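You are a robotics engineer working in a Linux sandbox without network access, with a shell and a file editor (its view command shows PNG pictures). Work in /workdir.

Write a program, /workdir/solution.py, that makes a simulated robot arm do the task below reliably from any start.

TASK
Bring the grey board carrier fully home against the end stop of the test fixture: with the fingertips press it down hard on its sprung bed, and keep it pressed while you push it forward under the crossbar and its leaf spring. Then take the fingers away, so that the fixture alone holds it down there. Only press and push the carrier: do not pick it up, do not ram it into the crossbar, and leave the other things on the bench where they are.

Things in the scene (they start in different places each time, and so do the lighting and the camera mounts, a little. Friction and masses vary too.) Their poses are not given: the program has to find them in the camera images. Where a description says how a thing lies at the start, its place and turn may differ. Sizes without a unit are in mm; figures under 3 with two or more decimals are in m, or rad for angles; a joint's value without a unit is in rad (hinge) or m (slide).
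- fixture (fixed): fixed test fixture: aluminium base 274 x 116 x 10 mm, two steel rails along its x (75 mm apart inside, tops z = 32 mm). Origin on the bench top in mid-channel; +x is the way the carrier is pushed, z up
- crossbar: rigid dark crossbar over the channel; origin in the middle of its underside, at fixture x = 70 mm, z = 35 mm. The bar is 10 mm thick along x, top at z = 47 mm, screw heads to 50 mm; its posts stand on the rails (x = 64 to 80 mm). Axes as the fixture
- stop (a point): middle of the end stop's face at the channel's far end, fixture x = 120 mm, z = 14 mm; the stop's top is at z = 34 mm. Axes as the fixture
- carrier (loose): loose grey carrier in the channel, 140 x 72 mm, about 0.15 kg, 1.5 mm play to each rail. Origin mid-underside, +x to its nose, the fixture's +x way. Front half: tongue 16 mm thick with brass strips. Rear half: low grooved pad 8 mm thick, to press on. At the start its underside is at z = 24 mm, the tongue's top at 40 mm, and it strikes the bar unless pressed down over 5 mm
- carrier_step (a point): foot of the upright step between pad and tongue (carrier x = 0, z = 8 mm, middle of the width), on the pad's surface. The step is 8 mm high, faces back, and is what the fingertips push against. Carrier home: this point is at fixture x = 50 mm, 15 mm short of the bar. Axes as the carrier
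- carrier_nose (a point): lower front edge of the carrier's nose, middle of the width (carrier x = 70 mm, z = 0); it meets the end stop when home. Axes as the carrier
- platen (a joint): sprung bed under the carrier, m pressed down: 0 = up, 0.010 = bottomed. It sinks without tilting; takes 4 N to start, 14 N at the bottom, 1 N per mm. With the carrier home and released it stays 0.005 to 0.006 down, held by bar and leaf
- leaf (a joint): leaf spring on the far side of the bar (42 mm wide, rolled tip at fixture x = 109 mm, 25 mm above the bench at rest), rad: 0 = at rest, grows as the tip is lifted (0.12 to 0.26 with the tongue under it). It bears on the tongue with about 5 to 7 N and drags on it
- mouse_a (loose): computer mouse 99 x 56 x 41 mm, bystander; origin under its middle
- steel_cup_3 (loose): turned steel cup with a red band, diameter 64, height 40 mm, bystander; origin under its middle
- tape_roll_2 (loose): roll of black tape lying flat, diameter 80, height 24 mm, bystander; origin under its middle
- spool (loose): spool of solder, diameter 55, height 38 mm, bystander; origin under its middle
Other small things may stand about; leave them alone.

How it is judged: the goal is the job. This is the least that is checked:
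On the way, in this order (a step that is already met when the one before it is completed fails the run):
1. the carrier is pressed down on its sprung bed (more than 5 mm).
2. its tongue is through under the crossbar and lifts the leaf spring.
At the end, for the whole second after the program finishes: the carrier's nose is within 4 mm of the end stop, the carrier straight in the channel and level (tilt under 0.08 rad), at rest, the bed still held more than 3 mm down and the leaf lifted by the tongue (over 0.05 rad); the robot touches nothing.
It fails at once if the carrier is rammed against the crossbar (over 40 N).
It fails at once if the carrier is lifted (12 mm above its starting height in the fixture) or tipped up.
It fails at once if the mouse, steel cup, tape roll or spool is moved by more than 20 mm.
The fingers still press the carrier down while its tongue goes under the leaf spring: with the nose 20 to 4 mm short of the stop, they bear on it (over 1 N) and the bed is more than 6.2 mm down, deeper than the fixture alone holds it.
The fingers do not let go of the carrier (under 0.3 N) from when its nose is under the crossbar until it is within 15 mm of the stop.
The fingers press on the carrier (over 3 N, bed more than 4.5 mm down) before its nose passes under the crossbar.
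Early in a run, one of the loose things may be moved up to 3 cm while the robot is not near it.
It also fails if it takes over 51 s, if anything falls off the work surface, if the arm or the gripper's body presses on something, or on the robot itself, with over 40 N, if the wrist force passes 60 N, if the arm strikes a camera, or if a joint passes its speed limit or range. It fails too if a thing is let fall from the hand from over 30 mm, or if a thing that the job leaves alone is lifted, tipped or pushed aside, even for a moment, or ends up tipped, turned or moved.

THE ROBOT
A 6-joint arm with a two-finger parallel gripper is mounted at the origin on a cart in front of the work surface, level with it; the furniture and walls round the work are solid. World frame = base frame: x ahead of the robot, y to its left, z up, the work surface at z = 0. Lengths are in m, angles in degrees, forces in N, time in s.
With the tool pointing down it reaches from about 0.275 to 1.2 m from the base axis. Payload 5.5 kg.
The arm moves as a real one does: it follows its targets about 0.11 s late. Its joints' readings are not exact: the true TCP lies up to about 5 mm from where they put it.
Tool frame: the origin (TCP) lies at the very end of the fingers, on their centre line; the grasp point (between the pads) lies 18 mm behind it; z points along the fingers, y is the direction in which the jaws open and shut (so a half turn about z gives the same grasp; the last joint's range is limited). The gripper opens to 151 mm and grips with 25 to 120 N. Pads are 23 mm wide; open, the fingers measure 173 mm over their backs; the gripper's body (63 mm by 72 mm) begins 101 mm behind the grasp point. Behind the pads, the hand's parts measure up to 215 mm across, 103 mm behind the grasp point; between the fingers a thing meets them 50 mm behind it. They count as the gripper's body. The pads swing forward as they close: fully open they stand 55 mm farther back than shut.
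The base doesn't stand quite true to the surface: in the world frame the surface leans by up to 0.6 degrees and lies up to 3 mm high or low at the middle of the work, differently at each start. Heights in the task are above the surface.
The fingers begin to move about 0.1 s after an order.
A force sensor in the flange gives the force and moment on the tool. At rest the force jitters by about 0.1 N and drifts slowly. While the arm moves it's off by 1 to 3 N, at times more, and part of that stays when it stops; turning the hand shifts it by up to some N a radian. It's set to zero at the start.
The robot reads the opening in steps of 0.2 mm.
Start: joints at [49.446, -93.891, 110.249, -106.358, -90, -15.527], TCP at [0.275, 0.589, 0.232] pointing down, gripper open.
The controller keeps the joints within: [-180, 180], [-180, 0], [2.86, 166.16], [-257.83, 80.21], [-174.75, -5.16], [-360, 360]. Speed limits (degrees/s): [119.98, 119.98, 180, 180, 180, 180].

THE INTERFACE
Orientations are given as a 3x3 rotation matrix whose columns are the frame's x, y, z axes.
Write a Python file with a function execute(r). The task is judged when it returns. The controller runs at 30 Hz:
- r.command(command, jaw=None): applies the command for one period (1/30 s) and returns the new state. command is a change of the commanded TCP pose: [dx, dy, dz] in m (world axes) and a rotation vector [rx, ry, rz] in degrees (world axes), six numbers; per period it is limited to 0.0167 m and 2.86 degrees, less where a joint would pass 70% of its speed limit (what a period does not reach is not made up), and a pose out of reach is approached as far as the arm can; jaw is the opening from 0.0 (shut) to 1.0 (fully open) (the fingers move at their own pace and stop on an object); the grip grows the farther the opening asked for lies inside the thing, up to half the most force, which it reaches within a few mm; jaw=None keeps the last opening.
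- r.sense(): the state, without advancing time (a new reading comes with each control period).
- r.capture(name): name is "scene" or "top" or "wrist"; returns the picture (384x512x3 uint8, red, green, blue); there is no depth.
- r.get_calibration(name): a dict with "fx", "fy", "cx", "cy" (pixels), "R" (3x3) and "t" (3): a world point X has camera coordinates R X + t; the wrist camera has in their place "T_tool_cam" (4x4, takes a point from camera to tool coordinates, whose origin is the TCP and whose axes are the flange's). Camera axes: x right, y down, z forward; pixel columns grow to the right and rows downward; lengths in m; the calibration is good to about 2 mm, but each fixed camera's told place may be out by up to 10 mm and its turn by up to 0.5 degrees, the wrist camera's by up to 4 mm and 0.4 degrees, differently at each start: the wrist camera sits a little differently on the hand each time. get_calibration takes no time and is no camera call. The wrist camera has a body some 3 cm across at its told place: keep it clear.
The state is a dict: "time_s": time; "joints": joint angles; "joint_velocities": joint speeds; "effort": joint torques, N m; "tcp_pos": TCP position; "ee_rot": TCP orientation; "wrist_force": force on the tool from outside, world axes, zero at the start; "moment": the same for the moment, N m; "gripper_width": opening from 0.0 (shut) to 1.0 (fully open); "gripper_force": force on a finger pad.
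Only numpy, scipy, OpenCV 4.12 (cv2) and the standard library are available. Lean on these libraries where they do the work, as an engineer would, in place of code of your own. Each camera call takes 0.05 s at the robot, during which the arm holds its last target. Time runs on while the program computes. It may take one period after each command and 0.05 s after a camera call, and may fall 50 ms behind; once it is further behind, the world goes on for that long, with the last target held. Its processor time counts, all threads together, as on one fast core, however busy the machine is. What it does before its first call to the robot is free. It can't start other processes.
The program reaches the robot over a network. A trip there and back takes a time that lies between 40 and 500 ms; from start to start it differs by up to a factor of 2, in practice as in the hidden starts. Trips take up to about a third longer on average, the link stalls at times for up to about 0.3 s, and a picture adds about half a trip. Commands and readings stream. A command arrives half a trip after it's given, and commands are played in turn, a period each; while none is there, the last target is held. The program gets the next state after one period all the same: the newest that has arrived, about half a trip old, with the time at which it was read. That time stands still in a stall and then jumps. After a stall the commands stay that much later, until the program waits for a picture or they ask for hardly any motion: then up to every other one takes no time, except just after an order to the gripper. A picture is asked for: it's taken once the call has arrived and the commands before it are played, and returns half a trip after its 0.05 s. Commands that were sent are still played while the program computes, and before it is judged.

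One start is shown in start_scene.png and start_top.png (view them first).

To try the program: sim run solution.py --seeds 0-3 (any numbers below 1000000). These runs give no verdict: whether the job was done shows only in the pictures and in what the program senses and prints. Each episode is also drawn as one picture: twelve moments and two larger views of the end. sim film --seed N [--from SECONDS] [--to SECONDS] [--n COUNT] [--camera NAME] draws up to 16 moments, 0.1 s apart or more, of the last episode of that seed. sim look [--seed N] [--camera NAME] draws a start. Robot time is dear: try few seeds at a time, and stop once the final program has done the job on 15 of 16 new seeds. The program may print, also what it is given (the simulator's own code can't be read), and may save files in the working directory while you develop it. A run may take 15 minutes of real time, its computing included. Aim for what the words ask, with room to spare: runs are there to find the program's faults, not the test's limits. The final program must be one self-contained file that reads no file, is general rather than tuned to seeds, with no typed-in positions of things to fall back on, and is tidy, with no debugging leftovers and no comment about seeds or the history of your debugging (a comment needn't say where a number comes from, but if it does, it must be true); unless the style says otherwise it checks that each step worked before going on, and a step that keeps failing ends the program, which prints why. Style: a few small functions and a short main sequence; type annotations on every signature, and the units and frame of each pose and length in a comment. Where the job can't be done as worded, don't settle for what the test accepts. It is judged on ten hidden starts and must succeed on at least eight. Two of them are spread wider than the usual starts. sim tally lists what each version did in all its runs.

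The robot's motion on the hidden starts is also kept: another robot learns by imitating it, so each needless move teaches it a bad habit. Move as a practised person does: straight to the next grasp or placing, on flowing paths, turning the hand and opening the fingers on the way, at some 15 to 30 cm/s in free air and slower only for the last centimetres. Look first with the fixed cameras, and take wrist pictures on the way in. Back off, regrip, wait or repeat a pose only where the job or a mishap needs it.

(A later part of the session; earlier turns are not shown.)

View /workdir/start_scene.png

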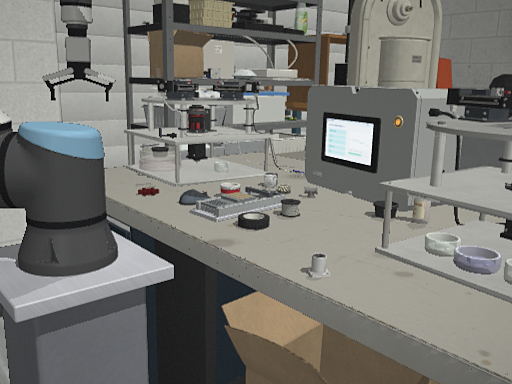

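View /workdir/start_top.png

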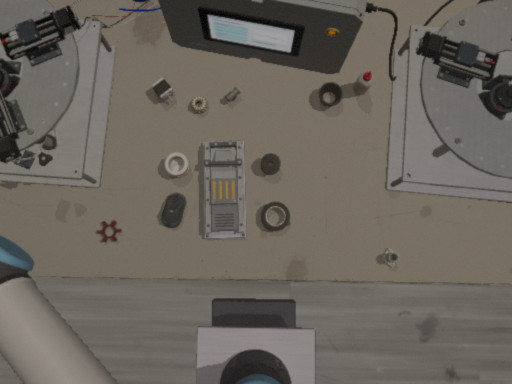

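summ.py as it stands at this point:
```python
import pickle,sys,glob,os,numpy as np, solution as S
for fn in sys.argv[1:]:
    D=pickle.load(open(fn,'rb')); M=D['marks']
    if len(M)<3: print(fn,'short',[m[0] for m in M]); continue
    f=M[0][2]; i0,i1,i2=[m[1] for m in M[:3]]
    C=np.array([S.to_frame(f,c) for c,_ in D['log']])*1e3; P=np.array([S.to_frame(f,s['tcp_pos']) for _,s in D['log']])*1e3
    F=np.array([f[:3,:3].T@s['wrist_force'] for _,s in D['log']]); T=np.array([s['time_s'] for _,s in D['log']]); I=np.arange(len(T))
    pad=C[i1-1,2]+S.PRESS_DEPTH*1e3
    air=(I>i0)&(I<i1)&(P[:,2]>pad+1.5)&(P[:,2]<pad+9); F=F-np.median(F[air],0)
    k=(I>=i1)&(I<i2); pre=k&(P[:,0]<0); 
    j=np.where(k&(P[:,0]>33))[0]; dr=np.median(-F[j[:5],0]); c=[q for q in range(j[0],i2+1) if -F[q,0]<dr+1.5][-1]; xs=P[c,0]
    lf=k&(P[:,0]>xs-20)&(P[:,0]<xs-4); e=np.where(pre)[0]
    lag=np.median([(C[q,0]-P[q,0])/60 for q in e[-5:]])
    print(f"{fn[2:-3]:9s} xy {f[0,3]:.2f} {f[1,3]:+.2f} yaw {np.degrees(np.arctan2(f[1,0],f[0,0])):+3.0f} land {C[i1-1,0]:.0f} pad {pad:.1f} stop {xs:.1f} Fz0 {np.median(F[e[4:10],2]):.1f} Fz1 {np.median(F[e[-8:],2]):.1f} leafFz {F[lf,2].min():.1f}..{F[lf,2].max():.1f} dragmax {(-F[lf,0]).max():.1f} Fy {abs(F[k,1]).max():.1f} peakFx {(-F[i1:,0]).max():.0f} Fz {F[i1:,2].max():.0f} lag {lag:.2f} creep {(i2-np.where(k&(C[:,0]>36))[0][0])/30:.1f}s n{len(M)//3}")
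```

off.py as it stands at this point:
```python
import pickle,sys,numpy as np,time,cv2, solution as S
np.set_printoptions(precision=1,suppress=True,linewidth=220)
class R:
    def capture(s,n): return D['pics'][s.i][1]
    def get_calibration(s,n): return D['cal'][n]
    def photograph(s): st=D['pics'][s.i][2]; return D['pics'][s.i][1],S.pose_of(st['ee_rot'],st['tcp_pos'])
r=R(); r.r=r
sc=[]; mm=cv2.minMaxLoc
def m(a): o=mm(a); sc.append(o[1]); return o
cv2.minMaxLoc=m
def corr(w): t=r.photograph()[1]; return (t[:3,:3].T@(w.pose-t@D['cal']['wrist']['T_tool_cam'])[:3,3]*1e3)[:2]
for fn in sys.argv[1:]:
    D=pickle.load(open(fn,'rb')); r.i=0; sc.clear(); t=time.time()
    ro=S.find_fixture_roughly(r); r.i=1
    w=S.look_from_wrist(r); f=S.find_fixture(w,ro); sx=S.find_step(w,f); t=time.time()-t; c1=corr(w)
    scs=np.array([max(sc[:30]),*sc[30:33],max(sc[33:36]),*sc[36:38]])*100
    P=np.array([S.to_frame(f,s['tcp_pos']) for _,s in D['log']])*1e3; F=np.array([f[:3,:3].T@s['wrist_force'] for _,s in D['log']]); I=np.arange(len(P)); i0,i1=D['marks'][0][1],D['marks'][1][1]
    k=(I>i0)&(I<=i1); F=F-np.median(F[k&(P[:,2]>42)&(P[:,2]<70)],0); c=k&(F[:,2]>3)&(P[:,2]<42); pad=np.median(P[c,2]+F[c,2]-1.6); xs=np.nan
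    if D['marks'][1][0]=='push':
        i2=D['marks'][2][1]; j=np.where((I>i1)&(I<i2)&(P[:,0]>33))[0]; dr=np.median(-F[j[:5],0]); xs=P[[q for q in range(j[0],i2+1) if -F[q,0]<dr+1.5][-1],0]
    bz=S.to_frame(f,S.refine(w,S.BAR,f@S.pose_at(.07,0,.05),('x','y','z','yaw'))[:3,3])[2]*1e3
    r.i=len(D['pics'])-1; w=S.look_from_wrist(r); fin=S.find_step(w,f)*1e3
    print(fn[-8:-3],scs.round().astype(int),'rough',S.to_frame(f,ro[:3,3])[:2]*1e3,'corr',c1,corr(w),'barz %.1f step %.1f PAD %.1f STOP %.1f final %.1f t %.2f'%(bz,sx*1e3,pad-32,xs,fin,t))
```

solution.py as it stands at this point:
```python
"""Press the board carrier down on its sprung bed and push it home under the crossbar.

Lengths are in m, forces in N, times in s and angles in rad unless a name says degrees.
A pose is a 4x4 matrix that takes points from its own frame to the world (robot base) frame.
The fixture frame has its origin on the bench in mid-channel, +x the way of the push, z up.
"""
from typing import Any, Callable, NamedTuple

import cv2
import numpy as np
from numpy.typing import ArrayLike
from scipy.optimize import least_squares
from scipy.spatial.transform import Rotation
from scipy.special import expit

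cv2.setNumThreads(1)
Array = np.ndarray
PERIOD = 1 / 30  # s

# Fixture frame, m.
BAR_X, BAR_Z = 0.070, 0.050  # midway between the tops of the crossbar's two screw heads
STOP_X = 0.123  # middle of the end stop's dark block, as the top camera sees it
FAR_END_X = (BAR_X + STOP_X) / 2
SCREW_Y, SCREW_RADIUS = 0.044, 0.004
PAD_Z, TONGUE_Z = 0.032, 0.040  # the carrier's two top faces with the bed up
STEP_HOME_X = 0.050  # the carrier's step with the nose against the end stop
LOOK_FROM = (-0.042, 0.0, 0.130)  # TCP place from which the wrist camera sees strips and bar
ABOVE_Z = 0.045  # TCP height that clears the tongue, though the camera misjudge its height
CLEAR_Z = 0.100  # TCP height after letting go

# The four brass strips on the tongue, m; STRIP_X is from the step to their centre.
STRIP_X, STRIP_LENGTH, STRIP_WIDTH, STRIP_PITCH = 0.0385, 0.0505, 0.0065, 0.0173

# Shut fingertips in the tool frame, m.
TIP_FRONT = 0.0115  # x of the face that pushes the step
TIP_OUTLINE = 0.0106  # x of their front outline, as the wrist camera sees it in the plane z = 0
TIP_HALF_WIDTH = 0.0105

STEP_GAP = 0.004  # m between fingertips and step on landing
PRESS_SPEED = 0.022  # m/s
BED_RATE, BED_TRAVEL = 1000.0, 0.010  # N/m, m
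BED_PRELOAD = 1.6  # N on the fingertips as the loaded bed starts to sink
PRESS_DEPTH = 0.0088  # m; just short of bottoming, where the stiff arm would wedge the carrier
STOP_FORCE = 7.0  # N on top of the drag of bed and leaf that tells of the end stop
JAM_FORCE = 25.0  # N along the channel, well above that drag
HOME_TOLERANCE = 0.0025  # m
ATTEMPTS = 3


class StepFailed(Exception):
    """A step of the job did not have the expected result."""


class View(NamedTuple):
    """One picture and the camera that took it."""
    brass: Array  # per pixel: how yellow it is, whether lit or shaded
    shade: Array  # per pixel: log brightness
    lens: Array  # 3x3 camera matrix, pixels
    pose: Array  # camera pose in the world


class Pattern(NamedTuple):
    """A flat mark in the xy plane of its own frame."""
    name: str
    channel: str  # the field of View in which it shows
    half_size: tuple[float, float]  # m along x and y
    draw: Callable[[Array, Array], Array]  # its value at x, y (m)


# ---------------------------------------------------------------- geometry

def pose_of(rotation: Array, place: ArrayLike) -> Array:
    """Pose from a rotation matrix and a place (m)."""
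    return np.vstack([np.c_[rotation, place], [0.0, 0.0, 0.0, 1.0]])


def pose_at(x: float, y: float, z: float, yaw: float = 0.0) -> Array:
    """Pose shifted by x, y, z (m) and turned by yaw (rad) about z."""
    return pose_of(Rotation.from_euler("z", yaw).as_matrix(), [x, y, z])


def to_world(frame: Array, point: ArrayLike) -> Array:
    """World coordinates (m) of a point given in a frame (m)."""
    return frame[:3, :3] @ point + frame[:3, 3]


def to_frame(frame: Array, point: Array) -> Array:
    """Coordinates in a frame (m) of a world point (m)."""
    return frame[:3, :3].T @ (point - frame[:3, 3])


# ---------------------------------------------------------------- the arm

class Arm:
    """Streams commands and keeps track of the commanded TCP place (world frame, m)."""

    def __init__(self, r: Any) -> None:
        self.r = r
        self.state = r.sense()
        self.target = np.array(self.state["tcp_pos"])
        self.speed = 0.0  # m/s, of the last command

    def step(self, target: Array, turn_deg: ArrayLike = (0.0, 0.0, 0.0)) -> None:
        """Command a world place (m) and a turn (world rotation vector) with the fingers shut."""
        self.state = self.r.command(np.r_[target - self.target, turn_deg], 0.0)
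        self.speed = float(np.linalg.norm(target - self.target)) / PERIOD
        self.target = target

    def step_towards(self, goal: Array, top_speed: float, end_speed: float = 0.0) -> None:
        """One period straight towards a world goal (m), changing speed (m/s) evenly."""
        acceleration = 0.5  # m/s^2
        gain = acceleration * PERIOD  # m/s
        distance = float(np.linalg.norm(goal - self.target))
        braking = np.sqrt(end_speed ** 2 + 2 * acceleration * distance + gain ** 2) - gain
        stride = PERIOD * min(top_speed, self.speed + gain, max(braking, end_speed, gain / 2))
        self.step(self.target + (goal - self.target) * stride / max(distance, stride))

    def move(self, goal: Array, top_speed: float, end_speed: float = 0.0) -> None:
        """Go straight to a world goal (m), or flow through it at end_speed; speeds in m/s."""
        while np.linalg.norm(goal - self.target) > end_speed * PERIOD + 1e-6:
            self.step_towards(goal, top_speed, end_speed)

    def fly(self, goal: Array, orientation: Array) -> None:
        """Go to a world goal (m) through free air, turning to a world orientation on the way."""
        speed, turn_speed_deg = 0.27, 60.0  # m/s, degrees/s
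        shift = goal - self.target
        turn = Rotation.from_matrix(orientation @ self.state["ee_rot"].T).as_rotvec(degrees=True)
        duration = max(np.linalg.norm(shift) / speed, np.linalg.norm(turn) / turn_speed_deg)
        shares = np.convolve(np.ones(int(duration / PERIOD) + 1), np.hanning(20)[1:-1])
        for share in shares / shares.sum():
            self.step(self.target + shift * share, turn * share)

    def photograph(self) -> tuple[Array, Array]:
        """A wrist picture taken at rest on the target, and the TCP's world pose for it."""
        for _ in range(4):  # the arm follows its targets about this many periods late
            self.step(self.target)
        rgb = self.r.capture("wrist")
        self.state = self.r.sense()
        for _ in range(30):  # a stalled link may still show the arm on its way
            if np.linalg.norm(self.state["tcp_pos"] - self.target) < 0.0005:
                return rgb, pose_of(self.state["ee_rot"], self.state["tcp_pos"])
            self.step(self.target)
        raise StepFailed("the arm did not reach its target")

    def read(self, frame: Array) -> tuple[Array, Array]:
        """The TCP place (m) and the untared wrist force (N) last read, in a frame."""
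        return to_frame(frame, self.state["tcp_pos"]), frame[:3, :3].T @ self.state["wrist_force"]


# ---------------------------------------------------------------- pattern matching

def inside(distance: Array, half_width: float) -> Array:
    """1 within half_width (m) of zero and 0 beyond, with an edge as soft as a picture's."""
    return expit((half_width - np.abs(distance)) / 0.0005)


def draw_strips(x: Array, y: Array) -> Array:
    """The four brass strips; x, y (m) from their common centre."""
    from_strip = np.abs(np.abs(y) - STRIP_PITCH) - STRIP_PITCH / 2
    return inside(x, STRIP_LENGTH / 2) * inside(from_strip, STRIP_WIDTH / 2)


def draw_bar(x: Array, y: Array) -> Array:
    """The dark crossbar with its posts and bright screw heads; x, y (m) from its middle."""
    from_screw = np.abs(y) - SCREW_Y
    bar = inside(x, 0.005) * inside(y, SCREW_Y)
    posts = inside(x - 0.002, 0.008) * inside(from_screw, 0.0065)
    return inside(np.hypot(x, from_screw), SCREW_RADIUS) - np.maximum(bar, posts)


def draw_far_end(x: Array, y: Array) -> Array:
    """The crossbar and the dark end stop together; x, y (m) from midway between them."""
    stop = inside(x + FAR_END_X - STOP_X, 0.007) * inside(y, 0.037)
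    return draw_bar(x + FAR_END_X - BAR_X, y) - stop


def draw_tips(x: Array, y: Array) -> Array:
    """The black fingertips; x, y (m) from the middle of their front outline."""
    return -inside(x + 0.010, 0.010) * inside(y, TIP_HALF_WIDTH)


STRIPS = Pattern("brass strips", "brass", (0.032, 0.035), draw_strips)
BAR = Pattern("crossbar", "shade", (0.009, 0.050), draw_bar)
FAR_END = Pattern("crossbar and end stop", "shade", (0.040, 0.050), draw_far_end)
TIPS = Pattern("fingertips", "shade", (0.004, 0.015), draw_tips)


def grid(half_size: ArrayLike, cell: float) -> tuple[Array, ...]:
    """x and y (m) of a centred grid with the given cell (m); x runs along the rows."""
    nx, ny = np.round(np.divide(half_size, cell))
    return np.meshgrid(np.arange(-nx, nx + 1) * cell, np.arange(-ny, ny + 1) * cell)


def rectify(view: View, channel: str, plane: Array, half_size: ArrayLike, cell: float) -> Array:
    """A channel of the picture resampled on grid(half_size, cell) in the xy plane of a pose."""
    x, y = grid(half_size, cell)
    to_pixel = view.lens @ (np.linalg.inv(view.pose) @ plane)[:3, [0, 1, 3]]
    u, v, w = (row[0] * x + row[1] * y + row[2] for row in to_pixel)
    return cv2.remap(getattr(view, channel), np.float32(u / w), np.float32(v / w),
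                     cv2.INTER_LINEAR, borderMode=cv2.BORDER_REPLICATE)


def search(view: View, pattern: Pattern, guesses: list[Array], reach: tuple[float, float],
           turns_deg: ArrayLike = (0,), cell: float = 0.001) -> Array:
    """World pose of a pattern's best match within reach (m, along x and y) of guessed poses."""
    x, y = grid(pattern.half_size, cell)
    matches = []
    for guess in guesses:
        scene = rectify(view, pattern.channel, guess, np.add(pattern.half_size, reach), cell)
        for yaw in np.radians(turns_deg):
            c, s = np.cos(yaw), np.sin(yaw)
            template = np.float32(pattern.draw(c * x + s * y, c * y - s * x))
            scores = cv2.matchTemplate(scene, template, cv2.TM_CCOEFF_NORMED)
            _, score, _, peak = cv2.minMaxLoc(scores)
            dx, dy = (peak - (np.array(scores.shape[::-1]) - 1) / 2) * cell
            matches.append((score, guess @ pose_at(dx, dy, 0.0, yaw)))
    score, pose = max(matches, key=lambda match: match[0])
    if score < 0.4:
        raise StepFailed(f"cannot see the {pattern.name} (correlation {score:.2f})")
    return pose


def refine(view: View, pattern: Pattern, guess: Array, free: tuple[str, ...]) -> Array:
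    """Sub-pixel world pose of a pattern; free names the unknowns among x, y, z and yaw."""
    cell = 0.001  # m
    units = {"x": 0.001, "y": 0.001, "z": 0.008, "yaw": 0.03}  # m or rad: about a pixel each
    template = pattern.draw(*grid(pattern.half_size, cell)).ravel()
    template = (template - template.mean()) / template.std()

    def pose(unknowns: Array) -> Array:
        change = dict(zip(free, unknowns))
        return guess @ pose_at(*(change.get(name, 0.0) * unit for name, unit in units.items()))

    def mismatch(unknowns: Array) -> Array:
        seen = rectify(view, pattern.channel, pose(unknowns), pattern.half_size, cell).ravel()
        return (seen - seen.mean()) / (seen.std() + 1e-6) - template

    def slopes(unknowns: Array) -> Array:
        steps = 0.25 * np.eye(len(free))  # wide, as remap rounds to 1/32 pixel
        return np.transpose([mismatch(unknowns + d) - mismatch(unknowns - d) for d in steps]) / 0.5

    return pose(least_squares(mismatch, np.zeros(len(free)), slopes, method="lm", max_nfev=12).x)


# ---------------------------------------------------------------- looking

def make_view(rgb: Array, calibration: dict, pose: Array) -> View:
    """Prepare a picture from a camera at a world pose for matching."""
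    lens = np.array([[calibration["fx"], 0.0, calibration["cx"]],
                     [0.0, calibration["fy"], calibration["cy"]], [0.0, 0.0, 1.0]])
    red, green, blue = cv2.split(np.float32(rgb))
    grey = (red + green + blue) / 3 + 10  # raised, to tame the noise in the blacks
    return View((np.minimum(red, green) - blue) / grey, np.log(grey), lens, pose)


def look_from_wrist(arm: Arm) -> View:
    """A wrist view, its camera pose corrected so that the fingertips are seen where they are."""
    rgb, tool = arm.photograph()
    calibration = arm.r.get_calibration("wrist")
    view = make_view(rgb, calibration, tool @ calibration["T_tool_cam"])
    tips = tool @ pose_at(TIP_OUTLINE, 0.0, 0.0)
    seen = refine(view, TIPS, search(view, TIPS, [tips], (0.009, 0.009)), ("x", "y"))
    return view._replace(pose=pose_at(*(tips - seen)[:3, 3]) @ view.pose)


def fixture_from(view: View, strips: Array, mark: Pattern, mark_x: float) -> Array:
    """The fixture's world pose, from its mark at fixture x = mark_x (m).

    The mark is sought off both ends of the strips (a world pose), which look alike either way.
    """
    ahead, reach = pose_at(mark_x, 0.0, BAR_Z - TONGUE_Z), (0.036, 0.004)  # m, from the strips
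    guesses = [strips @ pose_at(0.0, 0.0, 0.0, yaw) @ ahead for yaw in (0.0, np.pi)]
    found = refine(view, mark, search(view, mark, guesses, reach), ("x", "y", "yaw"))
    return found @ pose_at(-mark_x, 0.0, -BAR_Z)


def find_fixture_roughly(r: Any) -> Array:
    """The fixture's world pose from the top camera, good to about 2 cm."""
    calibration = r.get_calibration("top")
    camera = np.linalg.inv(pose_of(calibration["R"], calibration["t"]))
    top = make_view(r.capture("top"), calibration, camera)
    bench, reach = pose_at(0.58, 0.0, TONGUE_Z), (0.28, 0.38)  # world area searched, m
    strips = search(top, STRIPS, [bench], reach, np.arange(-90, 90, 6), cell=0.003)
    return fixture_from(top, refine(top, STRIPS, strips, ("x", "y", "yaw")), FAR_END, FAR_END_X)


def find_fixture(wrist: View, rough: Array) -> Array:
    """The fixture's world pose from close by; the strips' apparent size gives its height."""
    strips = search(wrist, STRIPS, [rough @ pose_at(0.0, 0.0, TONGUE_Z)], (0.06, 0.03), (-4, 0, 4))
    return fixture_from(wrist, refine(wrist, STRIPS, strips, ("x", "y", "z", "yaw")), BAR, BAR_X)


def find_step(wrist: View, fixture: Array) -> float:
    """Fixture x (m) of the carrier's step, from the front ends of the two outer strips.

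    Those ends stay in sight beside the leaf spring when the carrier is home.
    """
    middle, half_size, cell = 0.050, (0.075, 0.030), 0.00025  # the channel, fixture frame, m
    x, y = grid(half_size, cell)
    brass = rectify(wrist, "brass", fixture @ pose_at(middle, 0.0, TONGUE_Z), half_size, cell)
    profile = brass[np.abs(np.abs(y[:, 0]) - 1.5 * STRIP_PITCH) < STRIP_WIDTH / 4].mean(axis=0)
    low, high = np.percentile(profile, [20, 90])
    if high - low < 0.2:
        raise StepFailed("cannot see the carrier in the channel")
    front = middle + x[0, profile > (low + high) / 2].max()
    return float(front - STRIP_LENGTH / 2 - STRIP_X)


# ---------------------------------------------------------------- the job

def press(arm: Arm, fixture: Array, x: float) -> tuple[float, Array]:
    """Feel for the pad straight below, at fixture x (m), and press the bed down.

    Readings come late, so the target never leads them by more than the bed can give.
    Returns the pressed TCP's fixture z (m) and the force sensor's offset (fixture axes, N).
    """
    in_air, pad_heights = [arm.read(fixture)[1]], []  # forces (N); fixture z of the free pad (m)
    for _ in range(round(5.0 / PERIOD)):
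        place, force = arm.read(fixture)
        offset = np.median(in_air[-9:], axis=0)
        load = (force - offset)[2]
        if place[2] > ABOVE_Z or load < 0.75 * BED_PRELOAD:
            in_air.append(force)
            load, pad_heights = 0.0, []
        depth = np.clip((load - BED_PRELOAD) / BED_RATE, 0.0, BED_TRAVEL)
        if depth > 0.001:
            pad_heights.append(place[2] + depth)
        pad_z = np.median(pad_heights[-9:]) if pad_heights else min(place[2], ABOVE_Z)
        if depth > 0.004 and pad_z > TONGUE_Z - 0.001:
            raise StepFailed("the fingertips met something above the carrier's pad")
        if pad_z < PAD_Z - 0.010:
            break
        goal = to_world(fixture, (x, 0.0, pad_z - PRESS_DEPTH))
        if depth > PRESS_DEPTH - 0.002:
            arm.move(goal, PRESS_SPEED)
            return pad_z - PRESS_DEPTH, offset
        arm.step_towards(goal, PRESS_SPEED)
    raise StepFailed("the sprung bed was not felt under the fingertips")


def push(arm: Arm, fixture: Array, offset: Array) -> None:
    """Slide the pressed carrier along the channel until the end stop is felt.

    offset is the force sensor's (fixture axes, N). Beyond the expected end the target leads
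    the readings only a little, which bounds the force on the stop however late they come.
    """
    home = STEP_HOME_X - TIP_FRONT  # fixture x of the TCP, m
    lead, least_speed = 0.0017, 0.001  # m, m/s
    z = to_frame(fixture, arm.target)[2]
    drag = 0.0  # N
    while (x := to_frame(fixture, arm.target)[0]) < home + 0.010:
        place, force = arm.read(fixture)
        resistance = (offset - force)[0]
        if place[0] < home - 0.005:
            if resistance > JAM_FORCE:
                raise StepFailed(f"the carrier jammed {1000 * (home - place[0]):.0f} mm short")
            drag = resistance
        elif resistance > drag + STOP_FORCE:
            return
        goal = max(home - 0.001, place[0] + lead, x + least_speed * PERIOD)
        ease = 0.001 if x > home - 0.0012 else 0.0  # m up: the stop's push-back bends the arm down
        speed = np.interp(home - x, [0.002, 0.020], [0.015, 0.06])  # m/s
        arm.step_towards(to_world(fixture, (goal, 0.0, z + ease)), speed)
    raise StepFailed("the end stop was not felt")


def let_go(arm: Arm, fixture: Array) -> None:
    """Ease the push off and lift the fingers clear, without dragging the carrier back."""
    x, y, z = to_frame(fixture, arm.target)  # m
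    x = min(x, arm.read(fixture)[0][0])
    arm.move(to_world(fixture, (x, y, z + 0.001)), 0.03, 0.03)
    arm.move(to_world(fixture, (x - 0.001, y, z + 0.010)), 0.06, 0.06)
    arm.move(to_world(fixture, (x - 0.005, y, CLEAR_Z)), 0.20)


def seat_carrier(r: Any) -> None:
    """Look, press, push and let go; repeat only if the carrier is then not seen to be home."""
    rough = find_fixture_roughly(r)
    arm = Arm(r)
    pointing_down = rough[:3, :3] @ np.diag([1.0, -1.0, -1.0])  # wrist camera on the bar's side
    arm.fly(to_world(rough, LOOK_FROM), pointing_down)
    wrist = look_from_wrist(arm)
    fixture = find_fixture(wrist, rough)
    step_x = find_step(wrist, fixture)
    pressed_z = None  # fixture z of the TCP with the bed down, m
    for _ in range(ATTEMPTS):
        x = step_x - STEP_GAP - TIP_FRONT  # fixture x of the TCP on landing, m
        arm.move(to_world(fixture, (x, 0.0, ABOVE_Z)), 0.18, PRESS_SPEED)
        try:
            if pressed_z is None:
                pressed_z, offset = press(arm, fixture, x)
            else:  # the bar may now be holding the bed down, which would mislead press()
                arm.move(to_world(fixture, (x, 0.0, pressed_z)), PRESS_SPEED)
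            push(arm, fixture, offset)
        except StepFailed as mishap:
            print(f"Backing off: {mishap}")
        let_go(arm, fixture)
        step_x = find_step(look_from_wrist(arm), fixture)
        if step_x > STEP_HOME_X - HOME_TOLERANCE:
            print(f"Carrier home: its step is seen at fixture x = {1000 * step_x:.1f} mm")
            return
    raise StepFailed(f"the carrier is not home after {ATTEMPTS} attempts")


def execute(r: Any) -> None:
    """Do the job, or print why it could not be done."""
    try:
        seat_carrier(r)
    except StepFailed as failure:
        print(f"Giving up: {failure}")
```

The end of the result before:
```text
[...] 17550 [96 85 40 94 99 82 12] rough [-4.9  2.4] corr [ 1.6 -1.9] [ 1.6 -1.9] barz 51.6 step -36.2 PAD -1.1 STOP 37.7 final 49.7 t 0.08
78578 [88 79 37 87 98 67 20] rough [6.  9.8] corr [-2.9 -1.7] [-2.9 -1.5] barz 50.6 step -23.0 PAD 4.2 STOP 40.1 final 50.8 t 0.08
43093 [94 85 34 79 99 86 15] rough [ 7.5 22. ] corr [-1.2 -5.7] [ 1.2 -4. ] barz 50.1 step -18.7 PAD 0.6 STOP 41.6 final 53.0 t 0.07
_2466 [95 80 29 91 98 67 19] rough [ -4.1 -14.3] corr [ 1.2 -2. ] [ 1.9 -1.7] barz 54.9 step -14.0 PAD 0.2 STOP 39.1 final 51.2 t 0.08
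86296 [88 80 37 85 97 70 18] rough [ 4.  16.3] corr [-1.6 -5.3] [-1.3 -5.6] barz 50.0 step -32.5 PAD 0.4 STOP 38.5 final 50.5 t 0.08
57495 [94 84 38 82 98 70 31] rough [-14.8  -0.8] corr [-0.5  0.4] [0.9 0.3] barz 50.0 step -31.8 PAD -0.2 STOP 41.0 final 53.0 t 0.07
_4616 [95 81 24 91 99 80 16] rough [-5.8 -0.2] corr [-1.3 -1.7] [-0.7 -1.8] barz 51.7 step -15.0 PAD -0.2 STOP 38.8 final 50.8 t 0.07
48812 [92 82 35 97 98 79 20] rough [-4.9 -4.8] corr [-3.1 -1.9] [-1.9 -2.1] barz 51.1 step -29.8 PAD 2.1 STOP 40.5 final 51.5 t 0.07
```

```bash
cd /workdir; python - <<'E'
import pickle,numpy as np,cv2
rows=[]
for i in (1,-1):
    o=[]
    for n in ('43093','57495','48812','86296','78578'):
        D=pickle.load(open(f'd/r_{n}.pk','rb')); a=D['pics'][i][1][165:225,235:305,::-1]
        o.append(cv2.resize((np.clip(a/255.,0,1)**0.6*255).astype('uint8'),None,fx=5,fy=5,interpolation=cv2.INTER_NEAREST))
    rows.append(np.hstack(o))
cv2.imwrite('m.png',np.vstack(rows))
for n in ('43093','57495','48812'):
    D=pickle.load(open(f'd/r_{n}.pk','rb')); print(D['pics'][1][1][178:205,264:274].mean((1,2)).round().astype(int))
E
```

View /workdir/m.png

```text
[ 99 112 130 138 131 111 108 127 141 139 129 107  82  75  79  66  57  56
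  54  55  53  53  52  51  53  51  51]
[75 92 97 98 95 89 73 69 84 93 94 93 89 73 63 63 59 55 53 53 51 52 52 51
 51 51 50]
[145 137 110  84 108 137 144 140 120  85  54  49  38  23  19  18  19  20
  18  19  19  19  18  19  19  18  18]
```

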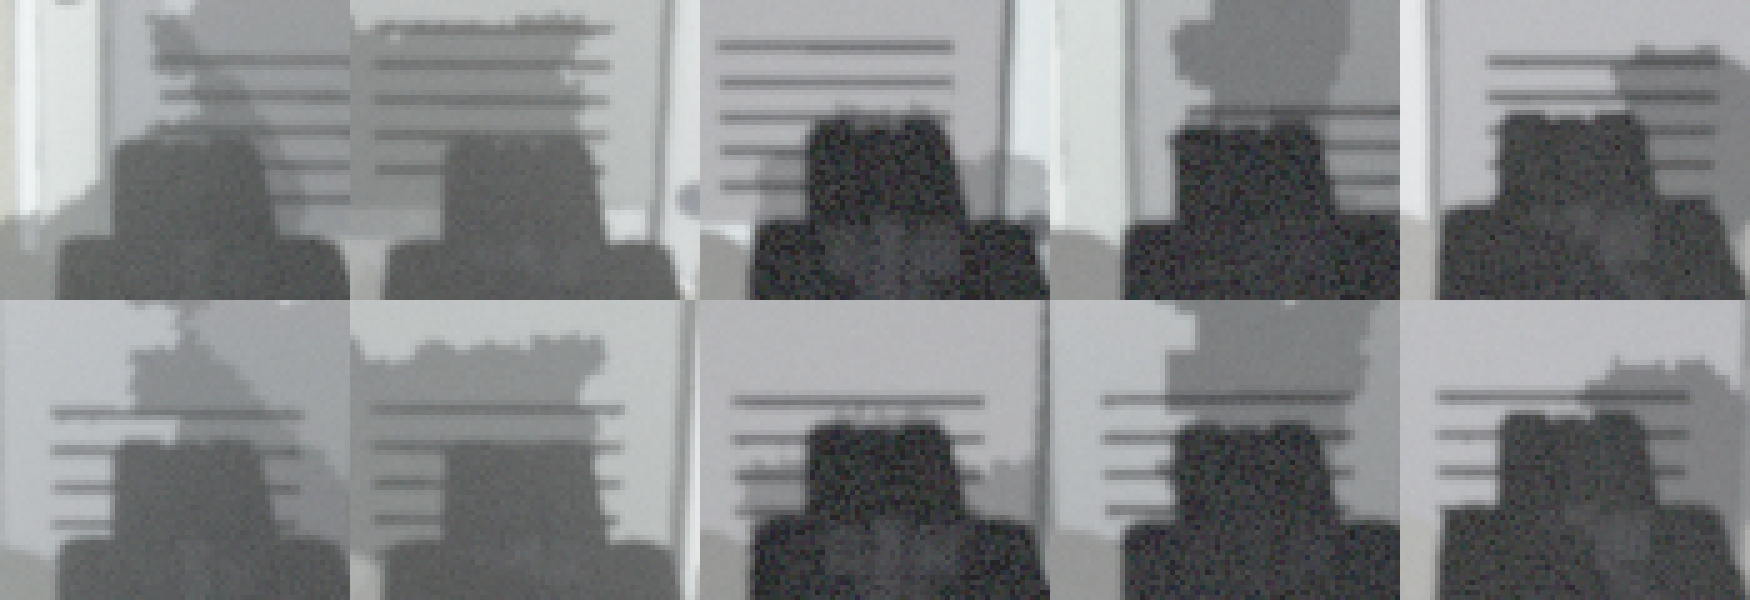

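```bash
cd /workdir; cat > tip.py <<'E'
import pickle,glob,numpy as np,cv2,solution as S
np.set_printoptions(precision=1,suppress=True,linewidth=220)
Ds=[pickle.load(open(f,'rb')) for f in glob.glob('old/r_*')+sorted(glob.glob('d/r_*'))]
for cl in (None,8,12,16,22,30):
    out=[];sx=[]
    for D in Ds:
        c=[]
        for i in (1,-1):
            _,rgb,st,_=D['pics'][i]; tool=S.pose_of(st['ee_rot'],st['tcp_pos']); v=S.make_view(rgb,D['cal']['wrist'],tool@D['cal']['wrist']['T_tool_cam'])
            tips=tool@S.pose_at(S.TIP_OUTLINE,0,0)
            if cl:
                g=np.exp(v.shade); lev=np.median(S.rectify(v._replace(shade=g),'shade',tips@S.pose_at(-.011,0,0),(.003,.004),.001)); v=v._replace(shade=np.minimum(g,lev+cl))
            seen=S.refine(v,S.TIPS,S.search(v,S.TIPS,[tips],(.009,.009)),('x','y')); c.append(S.to_frame(tips,seen[:3,3])[:2]*1e3)
        out.append(c)
    o=np.array(out); d=o[:,0]-o[:,1]; print(cl,'mean',o.mean((0,1)),'rms diff %.2f %.2f'%tuple(np.sqrt((d**2).mean(0))),d[:,0])
E
python tip.py
python - <<'E'
import pickle,glob,numpy as np,solution as S
for f in glob.glob('old/r_*')+glob.glob('d/r_*'):
    D=pickle.load(open(f,'rb')); o=[]
    for i in (1,-1):
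        _,rgb,st,_=D['pics'][i]; v=S.make_view(rgb,D['cal']['wrist'],S.pose_of(st['ee_rot'],st['tcp_pos'])@D['cal']['wrist']['T_tool_cam'])
        b=S.rectify(v,'brass',D['marks'][0][2]@S.pose_at(.05,0,.04),(.075,.03),.001); o.append(round(float(np.percentile(b,97)-np.percentile(b,20)),2))
    print(o,end=' ')
E
```

```text
None mean [0.4 1.9] rms diff 0.79 0.45 [-0.2  0.   0.3  0.3  0.7  0.3  0.1  0.2  0.3  0.1 -0.   0.7  2.5  0.6  1.2  1.4  0.1  0.3]
8 mean [-0.3  2. ] rms diff 0.28 0.50 [-0.4  0.8  0.   0.2  0.1  0.2  0.1 -0.1  0.3 -0.  -0.   0.2  0.1  0.5  0.1 -0.1  0.2 -0. ]
12 mean [-0.2  2. ] rms diff 0.29 0.34 [-0.4  0.1 -0.   0.   0.1  0.4  0.  -0.1  0.2  0.1  0.   0.1  0.6  0.6  0.   0.7  0.1 -0.1]
16 mean [-0.1  1.9] rms diff 0.29 0.29 [-0.1  0.1  0.   0.1  0.1  0.6  0.  -0.   0.  -0.1  0.   0.1  0.   0.6  0.   0.8  0.1 -0. ]
22 mean [0.  1.9] rms diff 0.34 0.21 [-0.1  0.5  0.1  0.   0.1  0.   0.  -0.  -0.1  0.   0.   0.2  0.2  0.7  0.7  0.9  0.   0. ]
30 mean [0.2 1.9] rms diff 0.47 0.23 [-0.   0.1  0.5  0.   0.6  0.   0.1 -0.  -0.1  0.  -0.   0.5  0.6  0.2  0.7  1.5 -0.   0.1]
[0.69, 0.67] [0.58, 0.49] [0.68, 0.62] [0.67, 0.62] [0.72, 0.68] [0.52, 0.51] [0.68, 0.61] [0.71, 0.68] [0.69, 0.65] [0.72, 0.66] [0.6, 0.46] [0.53, 0.47] [0.61, 0.55] [0.68, 0.64] [0.66, 0.61] [0.69, 0.55] [0.69, 0.64] [0.62, 0.58]
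```

```bash
cd /workdir; python - <<'E'
s=open('solution.py').read()
a=s.index("def make_view"); b=s.index("def fixture_from")
s=s[:a]+'''def make_view(rgb: Array, calibration: dict, pose: Array) -> View:
    """Prepare a picture from a camera at a world pose for matching."""
    lens = np.array([[calibration["fx"], 0.0, calibration["cx"]],
                     [0.0, calibration["fy"], calibration["cy"]], [0.0, 0.0, 1.0]])
    red, green, blue = cv2.split(np.float32(rgb))
    grey = (red + green + blue) / 3 + 10  # raised, to tame the noise in the blacks
    return View((np.minimum(red, green) - blue) / grey, np.log(grey), lens, pose)


def wrist_view(photo: Photo, calibration: dict) -> View:
    """Prepare a wrist picture for matching."""
    return make_view(photo.rgb, calibration, photo.tool @ calibration["T_tool_cam"])


def correct_mount(photo: Photo, calibration: dict) -> dict:
    """The wrist calibration, its camera shifted so that the fingertips are seen where they are."""
    view = wrist_view(photo, calibration)
    tips = photo.tool @ pose_at(TIP_OUTLINE, 0.0, 0.0)
    black = np.median(rectify(view, "shade", tips @ pose_at(-0.011, 0, 0), (0.003, 0.004), 0.001))
    ceiling = np.float32(np.log(np.exp(black) + 14))  # hides the grooves and shadows beyond them
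    view = view._replace(shade=np.minimum(view.shade, ceiling))
    seen = refine(view, TIPS, search(view, TIPS, [tips], (0.009, 0.009)), ("x", "y"))
    error = to_frame(tips, seen[:3, 3])  # tool axes, m
    return {**calibration, "T_tool_cam": pose_at(*-error) @ calibration["T_tool_cam"]}


'''+s[b:]
s=s.replace('''class View(''','''class Photo(NamedTuple):
    """A wrist picture and where the hand was."""
    rgb: Array
    tool: Array  # TCP pose in the world


class View(''')
s=s.replace('''def photograph(self) -> tuple[Array, Array]:
        """A wrist picture taken at rest on the target, and the TCP's world pose for it."""''','''def photograph(self) -> Photo:
        """Take a wrist picture at rest on the target."""''')
s=s.replace('return rgb, pose_of(self.state["ee_rot"], self.state["tcp_pos"])','return Photo(rgb, pose_of(self.state["ee_rot"], self.state["tcp_pos"]))')
s=s.replace('''    wrist = look_from_wrist(arm)
''','''    photo = arm.photograph()
    calibration = correct_mount(photo, r.get_calibration("wrist"))
    wrist = wrist_view(photo, calibration)
''').replace("find_step(look_from_wrist(arm), fixture)","find_step(wrist_view(arm.photograph(), calibration), fixture)")
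s=s.replace("TIP_OUTLINE = 0.0106","TIP_OUTLINE = 0.0104").replace("(0.06, 0.03), (-4","(0.06, 0.04), (-4")
open('solution.py','w').write(s)
o=open('off.py').read()
o=o.replace("return D['pics'][s.i][1],S.pose_of(st['ee_rot'],st['tcp_pos'])","return S.Photo(D['pics'][s.i][1],S.pose_of(st['ee_rot'],st['tcp_pos']))")
o=o.replace("w=S.look_from_wrist(r); f=","cal=S.correct_mount(r.photograph(),D['cal']['wrist']); w=S.wrist_view(r.photograph(),cal); f=").replace("w=S.look_from_wrist(r); fin","w=S.wrist_view(r.photograph(),cal); fin").replace("c1,corr(w),","c1,")
open('off.py','w').write(o)
E
mv d/r_* old; python off.py old/r_*; awk 'length>100' solution.py
```

```text
17550 [96 85 40 92 99 82 12] rough [-5.1  2.2] corr [ 1.8 -2.1] barz 51.5 step -36.2 PAD -1.1 STOP 37.5 final 49.7 t 0.09
17709 [97 82 31 93 98 77 21] rough [-5.6  0.6] corr [ 0.9 -2.6] barz 50.0 step -14.0 PAD -1.1 STOP 37.0 final 50.2 t 0.08
24556 [92 85 38 93 98 75 14] rough [-1.6  4.5] corr [ 0.3 -0.5] barz 50.0 step -35.5 PAD 0.1 STOP 37.9 final 50.2 t 0.08
_2466 [95 80 29 96 99 67 19] rough [ -4.7 -14.3] corr [ 1.8 -1.9] barz 54.8 step -14.0 PAD 0.2 STOP 38.5 final 50.5 t 0.09
27115 [95 86 40 94 99 81 12] rough [-6.9  6.9] corr [-0.9 -0.9] barz 50.7 step -33.8 PAD -2.5 STOP 37.5 final 50.2 t 0.08
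37847 [96 85 44 94 99 80 20] rough [-8.3  7.4] corr [1.8 1.1] barz 50.0 step -29.0 PAD 2.8 STOP 37.9 final 49.7 t 0.08
38323 [97 80 27 91 97 75 15] rough [-17.4  -2.8] corr [ 2.5 -3.1] barz 50.6 step -40.0 PAD 1.9 STOP 38.8 final 50.5 t 0.09
43093 [94 85 34 90 98 86 15] rough [ 5.2 23.6] corr [ 1.  -4.1] barz 50.0 step -18.7 PAD 0.6 STOP 39.3 final 50.5 t 0.08
43768 [92 87 34 92 98 82 23] rough [-4.2  2.7] corr [ 1.  -0.1] barz 48.8 step -18.3 PAD 1.0 STOP 38.0 final 50.2 t 0.08
44631 [95 86 36 94 98 81 10] rough [-4.8 -4.5] corr [ 0.1 -1.2] barz 49.7 step -42.2 PAD -1.5 STOP 37.7 final 50.0 t 0.08
_4616 [95 81 24 98 99 80 16] rough [-5.9 -0.2] corr [-1.3 -1.8] barz 51.8 step -15.0 PAD -0.3 STOP 38.8 final 50.2 t 0.08
48812 [92 82 35 89 98 79 20] rough [-6.5 -4.8] corr [-1.5 -2. ] barz 51.4 step -29.8 PAD 2.1 STOP 39.0 final 50.2 t 0.08
49938 [90 84 33 94 99 79 15] rough [-6.3  1.2] corr [-3.2 -2.7] barz 50.0 step -43.5 PAD 3.0 STOP 37.6 final 49.7 t 0.09
52122 [94 86 38 95 99 76 19] rough [-12.8   1.3] corr [-2.2 -1.8] barz 50.0 step -25.5 PAD 3.9 STOP 40.2 final 50.8 t 0.08
55069 [95 81 41 95 99 70 26] rough [7.8 7.9] corr [-0.6 -3.3] barz 50.0 step -22.5 PAD 0.1 STOP 37.9 final 50.5 t 0.09
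57495 [94 84 38 92 98 70 31] rough [-16.2  -1.5] corr [ 1.  -0.4] barz 50.0 step -31.8 PAD -0.2 STOP 39.5 final 51.5 t 0.08
78578 [88 79 37 94 99 67 20] rough [6.2 9.8] corr [-3.1 -1.7] barz 50.6 step -23.0 PAD 4.2 STOP 40.2 final 50.8 t 0.08
86296 [88 80 37 91 98 70 18] rough [ 3.5 16.5] corr [-1.2 -5. ] barz 50.0 step -32.5 PAD 0.4 STOP 38.0 final 50.2 t 0.09
```

```bash
cd /workdir; cat > cv.py <<'E'
import pickle,glob,numpy as np,solution as S
np.set_printoptions(precision=1,suppress=True,linewidth=220)
for fn in sorted(glob.glob('old/r_*')):
    D=pickle.load(open(fn,'rb')); _,rgb,st,_=D['pics'][1]; p=S.Photo(rgb,S.pose_of(st['ee_rot'],st['tcp_pos'])); w=S.wrist_view(p,S.correct_mount(p,D['cal']['wrist'])); o=[];b=[]
    for dz in (-.009,-.004,0,.004,.009):
        f=S.find_fixture(w,D['marks'][0][2]@S.pose_at(dz,dz,dz,dz*3)); o.append(np.r_[S.to_frame(D['marks'][0][2],S.to_world(f,[.05,0,0]))*1e3,np.degrees(np.arctan2(f[1,0],f[0,0]))])
    print(fn,np.ptp(o,axis=0),np.array(o)[:,2])
E
python cv.py
```

```text
old/r_17550.pk [0. 0. 0. 0.] [-0. -0. -0.  0. -0.]
old/r_17709.pk [0.  0.  0.1 0. ] [6.4 6.2 6.4 6.4 6.4]
old/r_24556.pk [0. 0. 0. 0.] [6. 6. 6. 6. 6.]
old/r_2466.pk [0.  0.1 0.1 0. ] [-0.1 -0.  -0.   0.   0. ]
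old/r_27115.pk [0.  0.  0.1 0. ] [0.5 0.5 0.5 0.5 0.6]
old/r_37847.pk [0. 0. 0. 0.] [0.5 0.5 0.5 0.5 0.5]
old/r_38323.pk [0.  0.  0.1 0. ] [0.4 0.5 0.5 0.5 0.5]
old/r_43093.pk [0. 0. 0. 0.] [-0. -0. -0. -0. -0.]
old/r_43768.pk [0.  0.  0.1 0. ] [5.3 5.2 5.2 5.3 5.2]
old/r_44631.pk [0.  0.  0.2 0. ] [0.4 0.5 0.4 0.6 0.6]
old/r_4616.pk [0. 0. 0. 0.] [-0. -0. -0.  0. -0.]
old/r_48812.pk [0.  0.  0.1 0. ] [-0.  -0.   0.   0.   0.1]
old/r_49938.pk [0. 0. 0. 0.] [0.5 0.5 0.5 0.5 0.5]
old/r_52122.pk [0. 0. 0. 0.] [0.5 0.5 0.5 0.5 0.5]
old/r_55069.pk [0. 0. 0. 0.] [0.5 0.5 0.5 0.5 0.5]
old/r_57495.pk [0.  0.1 0.1 0.1] [-0.1 -0.  -0.1  0.   0. ]
old/r_78578.pk [0. 0. 0. 0.] [-0.  0. -0. -0.  0.]
old/r_86296.pk [0. 0. 0. 0.] [ 0. -0. -0. -0. -0.]
```

```bash
cd /workdir; cat solution.py wrap.txt > dev.py; for s in 200-207 208-215; do sim run dev.py --seeds $s | grep -v -e drawn -e printed: -e '^8 run' | sed 's/peaks (.*limit)//' | tr '\n' ' ' | sed 's/seed /\nseed /g'; done; echo; python summ.py $(ls -tr d/r_*); python off.py $(ls -tr d/r_*)
```

```text

seed 200: ran (10.97 s, 0.05 s of it while the program computed)   : {'wrist_N': 17.2, 'joint_speed': 0.3}     Carrier home: its step is seen at fixture x = 50.0 mm     d/r_8813.pk 
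seed 201: ran (10.77 s, 0.06 s of it while the program computed)   : {'wrist_N': 16.07, 'joint_speed': 0.31}     Carrier home: its step is seen at fixture x = 50.0 mm     d/r_18978.pk 
seed 202: ran (12.07 s, 0.05 s of it while the program computed)   : {'wrist_N': 19.02, 'joint_speed': 0.29}     Carrier home: its step is seen at fixture x = 50.5 mm     d/r_15861.pk 
seed 203: ran (11.41 s, 0.05 s of it while the program computed)   : {'wrist_N': 15.65, 'joint_speed': 0.26}     Carrier home: its step is seen at fixture x = 49.5 mm     d/r_40875.pk 
seed 204: ran (11.78 s, 0.05 s of it while the program computed)   : {'wrist_N': 17.09, 'joint_speed': 0.25}     Carrier home: its step is seen at fixture x = 49.2 mm     d/r_31258.pk 
seed 205: ran (12.04 s, 0.05 s of it while the program computed)   : {'wrist_N': 16.33, 'joint_speed': 0.27}     Carrier home: its step is seen at fixture x = 49.5 mm     d/r_57678.pk 
seed 206: ran (11.31 s)   : {'wrist_N': 16.54, 'joint_speed': 0.29}     Carrier home: its step is seen at fixture x = 50.8 mm     d/r_19893.pk 
seed 207: ran (12.36 s)   : {'wrist_N': 16.35, 'joint_speed': 0.28}     Carrier home: its step is seen at fixture x = 51.2 mm     d/r_50149.pk 
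seed 208: ran (11.86 s, 0.05 s of it while the program computed)   : {'wrist_N': 17.41, 'joint_speed': 0.29}     Carrier home: its step is seen at fixture x = 50.8 mm     d/r_36038.pk 
seed 209: ran (11.45 s)   : {'wrist_N': 15.09, 'joint_speed': 0.24}     Carrier home: its step is seen at fixture x = 50.2 mm     d/r_47515.pk 
seed 210: ran (12.36 s, 0.05 s of it while the program computed)   : {'wrist_N': 16.17, 'joint_speed': 0.32}     Carrier home: its step is seen at fixture x = 50.2 mm     d/r_11154.pk 
seed 211: ran (12.75 s, 0.05 s of it while the program computed)   : {'wrist_N': 17.88, 'joint_speed': 0.3}     Carrier home: its step is seen at fixture x = 50.2 mm     d/r_28991.pk 
seed 212: ran (12.15 s, 0.05 s of it while the program computed)   : {'wrist_N': 20.83, 'joint_speed': 0.32}     Carrier home: its step is seen at fixture x = 50.0 mm     d/r_55203.pk 
seed 213: ran (12.03 s)   : {'wrist_N': 16.57, 'joint_speed': 0.29}     Carrier home: its step is seen at fixture x = 50.8 mm     d/r_57679.pk 
seed 214: ran (11.92 s, 0.05 s of it while the program computed)   : {'wrist_N': 20.18, 'joint_speed': 0.28}     Carrier home: its step is seen at fixture x = 50.2 mm     d/r_61141.pk 
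seed 215: ran (12.86 s)   : {'wrist_N': 18.51, 'joint_speed': 0.33}     Carrier home: its step is seen at fixture x = 52.2 mm     d/r_20620.pk 
r_8813    xy 0.50 +0.04 yaw -17 land -43 pad 33.9 stop 38.3 Fz0 9.9 Fz1 9.6 leafFz 5.8..6.9 dragmax 8.1 Fy 0.9 peakFx 15 Fz 11 lag 0.29 creep 1.2s n1
r_18978   xy 0.48 +0.05 yaw  +4 land -40 pad 33.9 stop 38.4 Fz0 9.7 Fz1 9.2 leafFz 4.5..5.2 dragmax 6.4 Fy 1.3 peakFx 14 Fz 10 lag 0.47 creep 1.2s n1
r_15861   xy 0.55 -0.11 yaw +10 land -52 pad 33.3 stop 39.2 Fz0 10.0 Fz1 9.6 leafFz 5.2..6.4 dragmax 7.9 Fy 2.0 peakFx 17 Fz 11 lag 0.33 creep 1.4s n1
r_40875   xy 0.52 +0.10 yaw -15 land -51 pad 36.2 stop 39.1 Fz0 9.6 Fz1 9.3 leafFz 4.6..5.8 dragmax 7.7 Fy 1.4 peakFx 14 Fz 10 lag 0.35 creep 1.5s n1
r_57678   xy 0.55 +0.02 yaw -16 land -48 pad 31.0 stop 37.2 Fz0 9.3 Fz1 9.4 leafFz 4.9..6.4 dragmax 7.3 Fy 1.7 peakFx 15 Fz 10 lag 0.43 creep 1.1s n1
r_31258   xy 0.55 +0.13 yaw -14 land -61 pad 33.9 stop 37.7 Fz0 9.7 Fz1 9.3 leafFz 5.0..6.0 dragmax 7.4 Fy 1.3 peakFx 15 Fz 10 lag 0.35 creep 1.3s n1
r_19893   xy 0.54 -0.03 yaw  -9 land -32 pad 33.5 stop 40.0 Fz0 9.6 Fz1 9.7 leafFz 5.9..6.6 dragmax 7.4 Fy 1.0 peakFx 15 Fz 10 lag 0.33 creep 1.4s n1
r_50149   xy 0.55 +0.02 yaw  +3 land -34 pad 33.2 stop 39.4 Fz0 9.8 Fz1 9.8 leafFz 4.6..5.2 dragmax 7.2 Fy 0.9 peakFx 14 Fz 10 lag 0.43 creep 1.9s n1
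r_36038   xy 0.52 -0.01 yaw  +2 land -31 pad 29.9 stop 38.6 Fz0 10.4 Fz1 9.9 leafFz 4.9..6.4 dragmax 7.4 Fy 1.4 peakFx 15 Fz 10 lag 0.46 creep 1.4s n1
r_47515   xy 0.60 +0.10 yaw -25 land -56 pad 31.1 stop 37.2 Fz0 9.5 Fz1 8.9 leafFz 4.1..4.8 dragmax 6.3 Fy 1.6 peakFx 14 Fz 10 lag 0.53 creep 1.1s n1
r_11154   xy 0.48 -0.03 yaw  +6 land -60 pad 32.8 stop 38.2 Fz0 9.9 Fz1 9.7 leafFz 4.8..5.7 dragmax 6.3 Fy 1.1 peakFx 15 Fz 10 lag 0.40 creep 1.3s n1
r_28991   xy 0.51 +0.01 yaw  +7 land -50 pad 32.9 stop 39.0 Fz0 10.4 Fz1 9.6 leafFz 5.1..6.1 dragmax 7.1 Fy 1.5 peakFx 16 Fz 11 lag 0.44 creep 1.8s n1
r_55203   xy 0.51 -0.11 yaw +15 land -56 pad 31.1 stop 38.1 Fz0 9.9 Fz1 9.9 leafFz 5.4..6.7 dragmax 7.3 Fy 2.2 peakFx 19 Fz 11 lag 0.36 creep 1.2s n1
r_57679   xy 0.51 +0.01 yaw  -6 land -47 pad 31.3 stop 38.5 Fz0 9.5 Fz1 9.1 leafFz 4.8..6.0 dragmax 6.5 Fy 0.9 peakFx 15 Fz 10 lag 0.41 creep 1.4s n1
r_61141   xy 0.53 +0.06 yaw +21 land -46 pad 32.7 stop 39.5 Fz0 9.6 Fz1 9.7 leafFz 5.4..6.8 dragmax 8.0 Fy 2.5 peakFx 18 Fz 10 lag 0.42 creep 1.7s n1
r_20620   xy 0.49 -0.12 yaw +18 land -42 pad 35.5 stop 41.3 Fz0 9.8 Fz1 9.1 leafFz 2.5..4.7 dragmax 7.5 Fy 2.0 peakFx 18 Fz 10 lag 0.41 creep 2.3s n1
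_8813 [93 85 39 92 99 75 17] rough [-7.2 -6.3] corr [-1.5  0.3] barz 50.0 step -27.5 PAD 2.3 STOP 38.3 final 50.0 t 0.08
18978 [91 83 36 94 98 79 18] rough [-4.6 10.7] corr [-0. -1.] barz 51.5 step -24.0 PAD 2.2 STOP 38.4 final 50.0 t 0.08
15861 [94 79 39 92 98 79 12] rough [4. 3.] corr [1.9 0.4] barz 51.2 step -36.0 PAD 1.9 STOP 39.2 final 50.5 t 0.07
40875 [87 70 38 96 96 79 15] rough [-9.5 15.2] corr [-1. -2.] barz 50.0 step -35.8 PAD 4.6 STOP 39.1 final 49.5 t 0.07
57678 [91 77 32 94 98 90  9] rough [-5.2  5.5] corr [-3.1  0.3] barz 48.8 step -32.5 PAD -0.0 STOP 37.2 final 49.5 t 0.08
31258 [92 80 10 92 98 93 15] rough [ 4.2 -2.8] corr [ 0.1 -0. ] barz 50.0 step -45.5 PAD 2.3 STOP 37.7 final 49.2 t 0.07
19893 [91 81 28 95 98 73 17] rough [-8.6  3.6] corr [-3.  -1.1] barz 54.3 step -16.8 PAD 1.6 STOP 40.0 final 50.8 t 0.07
50149 [91 80 38 93 98 60 33] rough [-11.5   2.8] corr [-3.8  1.3] barz 54.8 step -18.7 PAD 2.0 STOP 39.4 final 51.2 t 0.07
36038 [93 81 31 94 98 74 18] rough [-5.6  4. ] corr [-1.9 -4.1] barz 50.0 step -15.8 PAD -1.5 STOP 38.6 final 50.8 t 0.07
47515 [96 82 31 92 99 79 13] rough [ -4.7 -11. ] corr [ 0.  -1.1] barz 51.6 step -40.2 PAD -0.4 STOP 37.2 final 50.2 t 0.07
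11154 [91 86 33 90 98 87 16] rough [ -5.1 -12. ] corr [ 1.1 -3.1] barz 50.9 step -44.8 PAD 1.4 STOP 38.2 final 50.2 t 0.07
28991 [95 82 34 96 99 83 17] rough [-9.4  2. ] corr [-2.1 -1. ] barz 52.2 step -34.8 PAD 1.6 STOP 39.0 final 50.2 t 0.08
55203 [93 81 34 94 98 77 16] rough [0.5 2.7] corr [4.3 0.2] barz 50.1 step -40.5 PAD -0.5 STOP 38.1 final 50.0 t 0.07
57679 [92 82 40 94 98 75 18] rough [-9.7  8.6] corr [ 0.2 -1.8] barz 51.4 step -32.0 PAD -0.6 STOP 38.5 final 50.8 t 0.07
61141 [93 83 48 92 98 71 18] rough [-6.7  1.8] corr [-2. -2.] barz 50.0 step -30.8 PAD 0.9 STOP 39.5 final 50.2 t 0.06
20620 [90 75 36 94 97 55 24] rough [-1.  10.4] corr [-0.9 -1.1] barz 54.0 step -27.0 PAD 3.9 STOP 41.3 final 52.2 t 0.07
```

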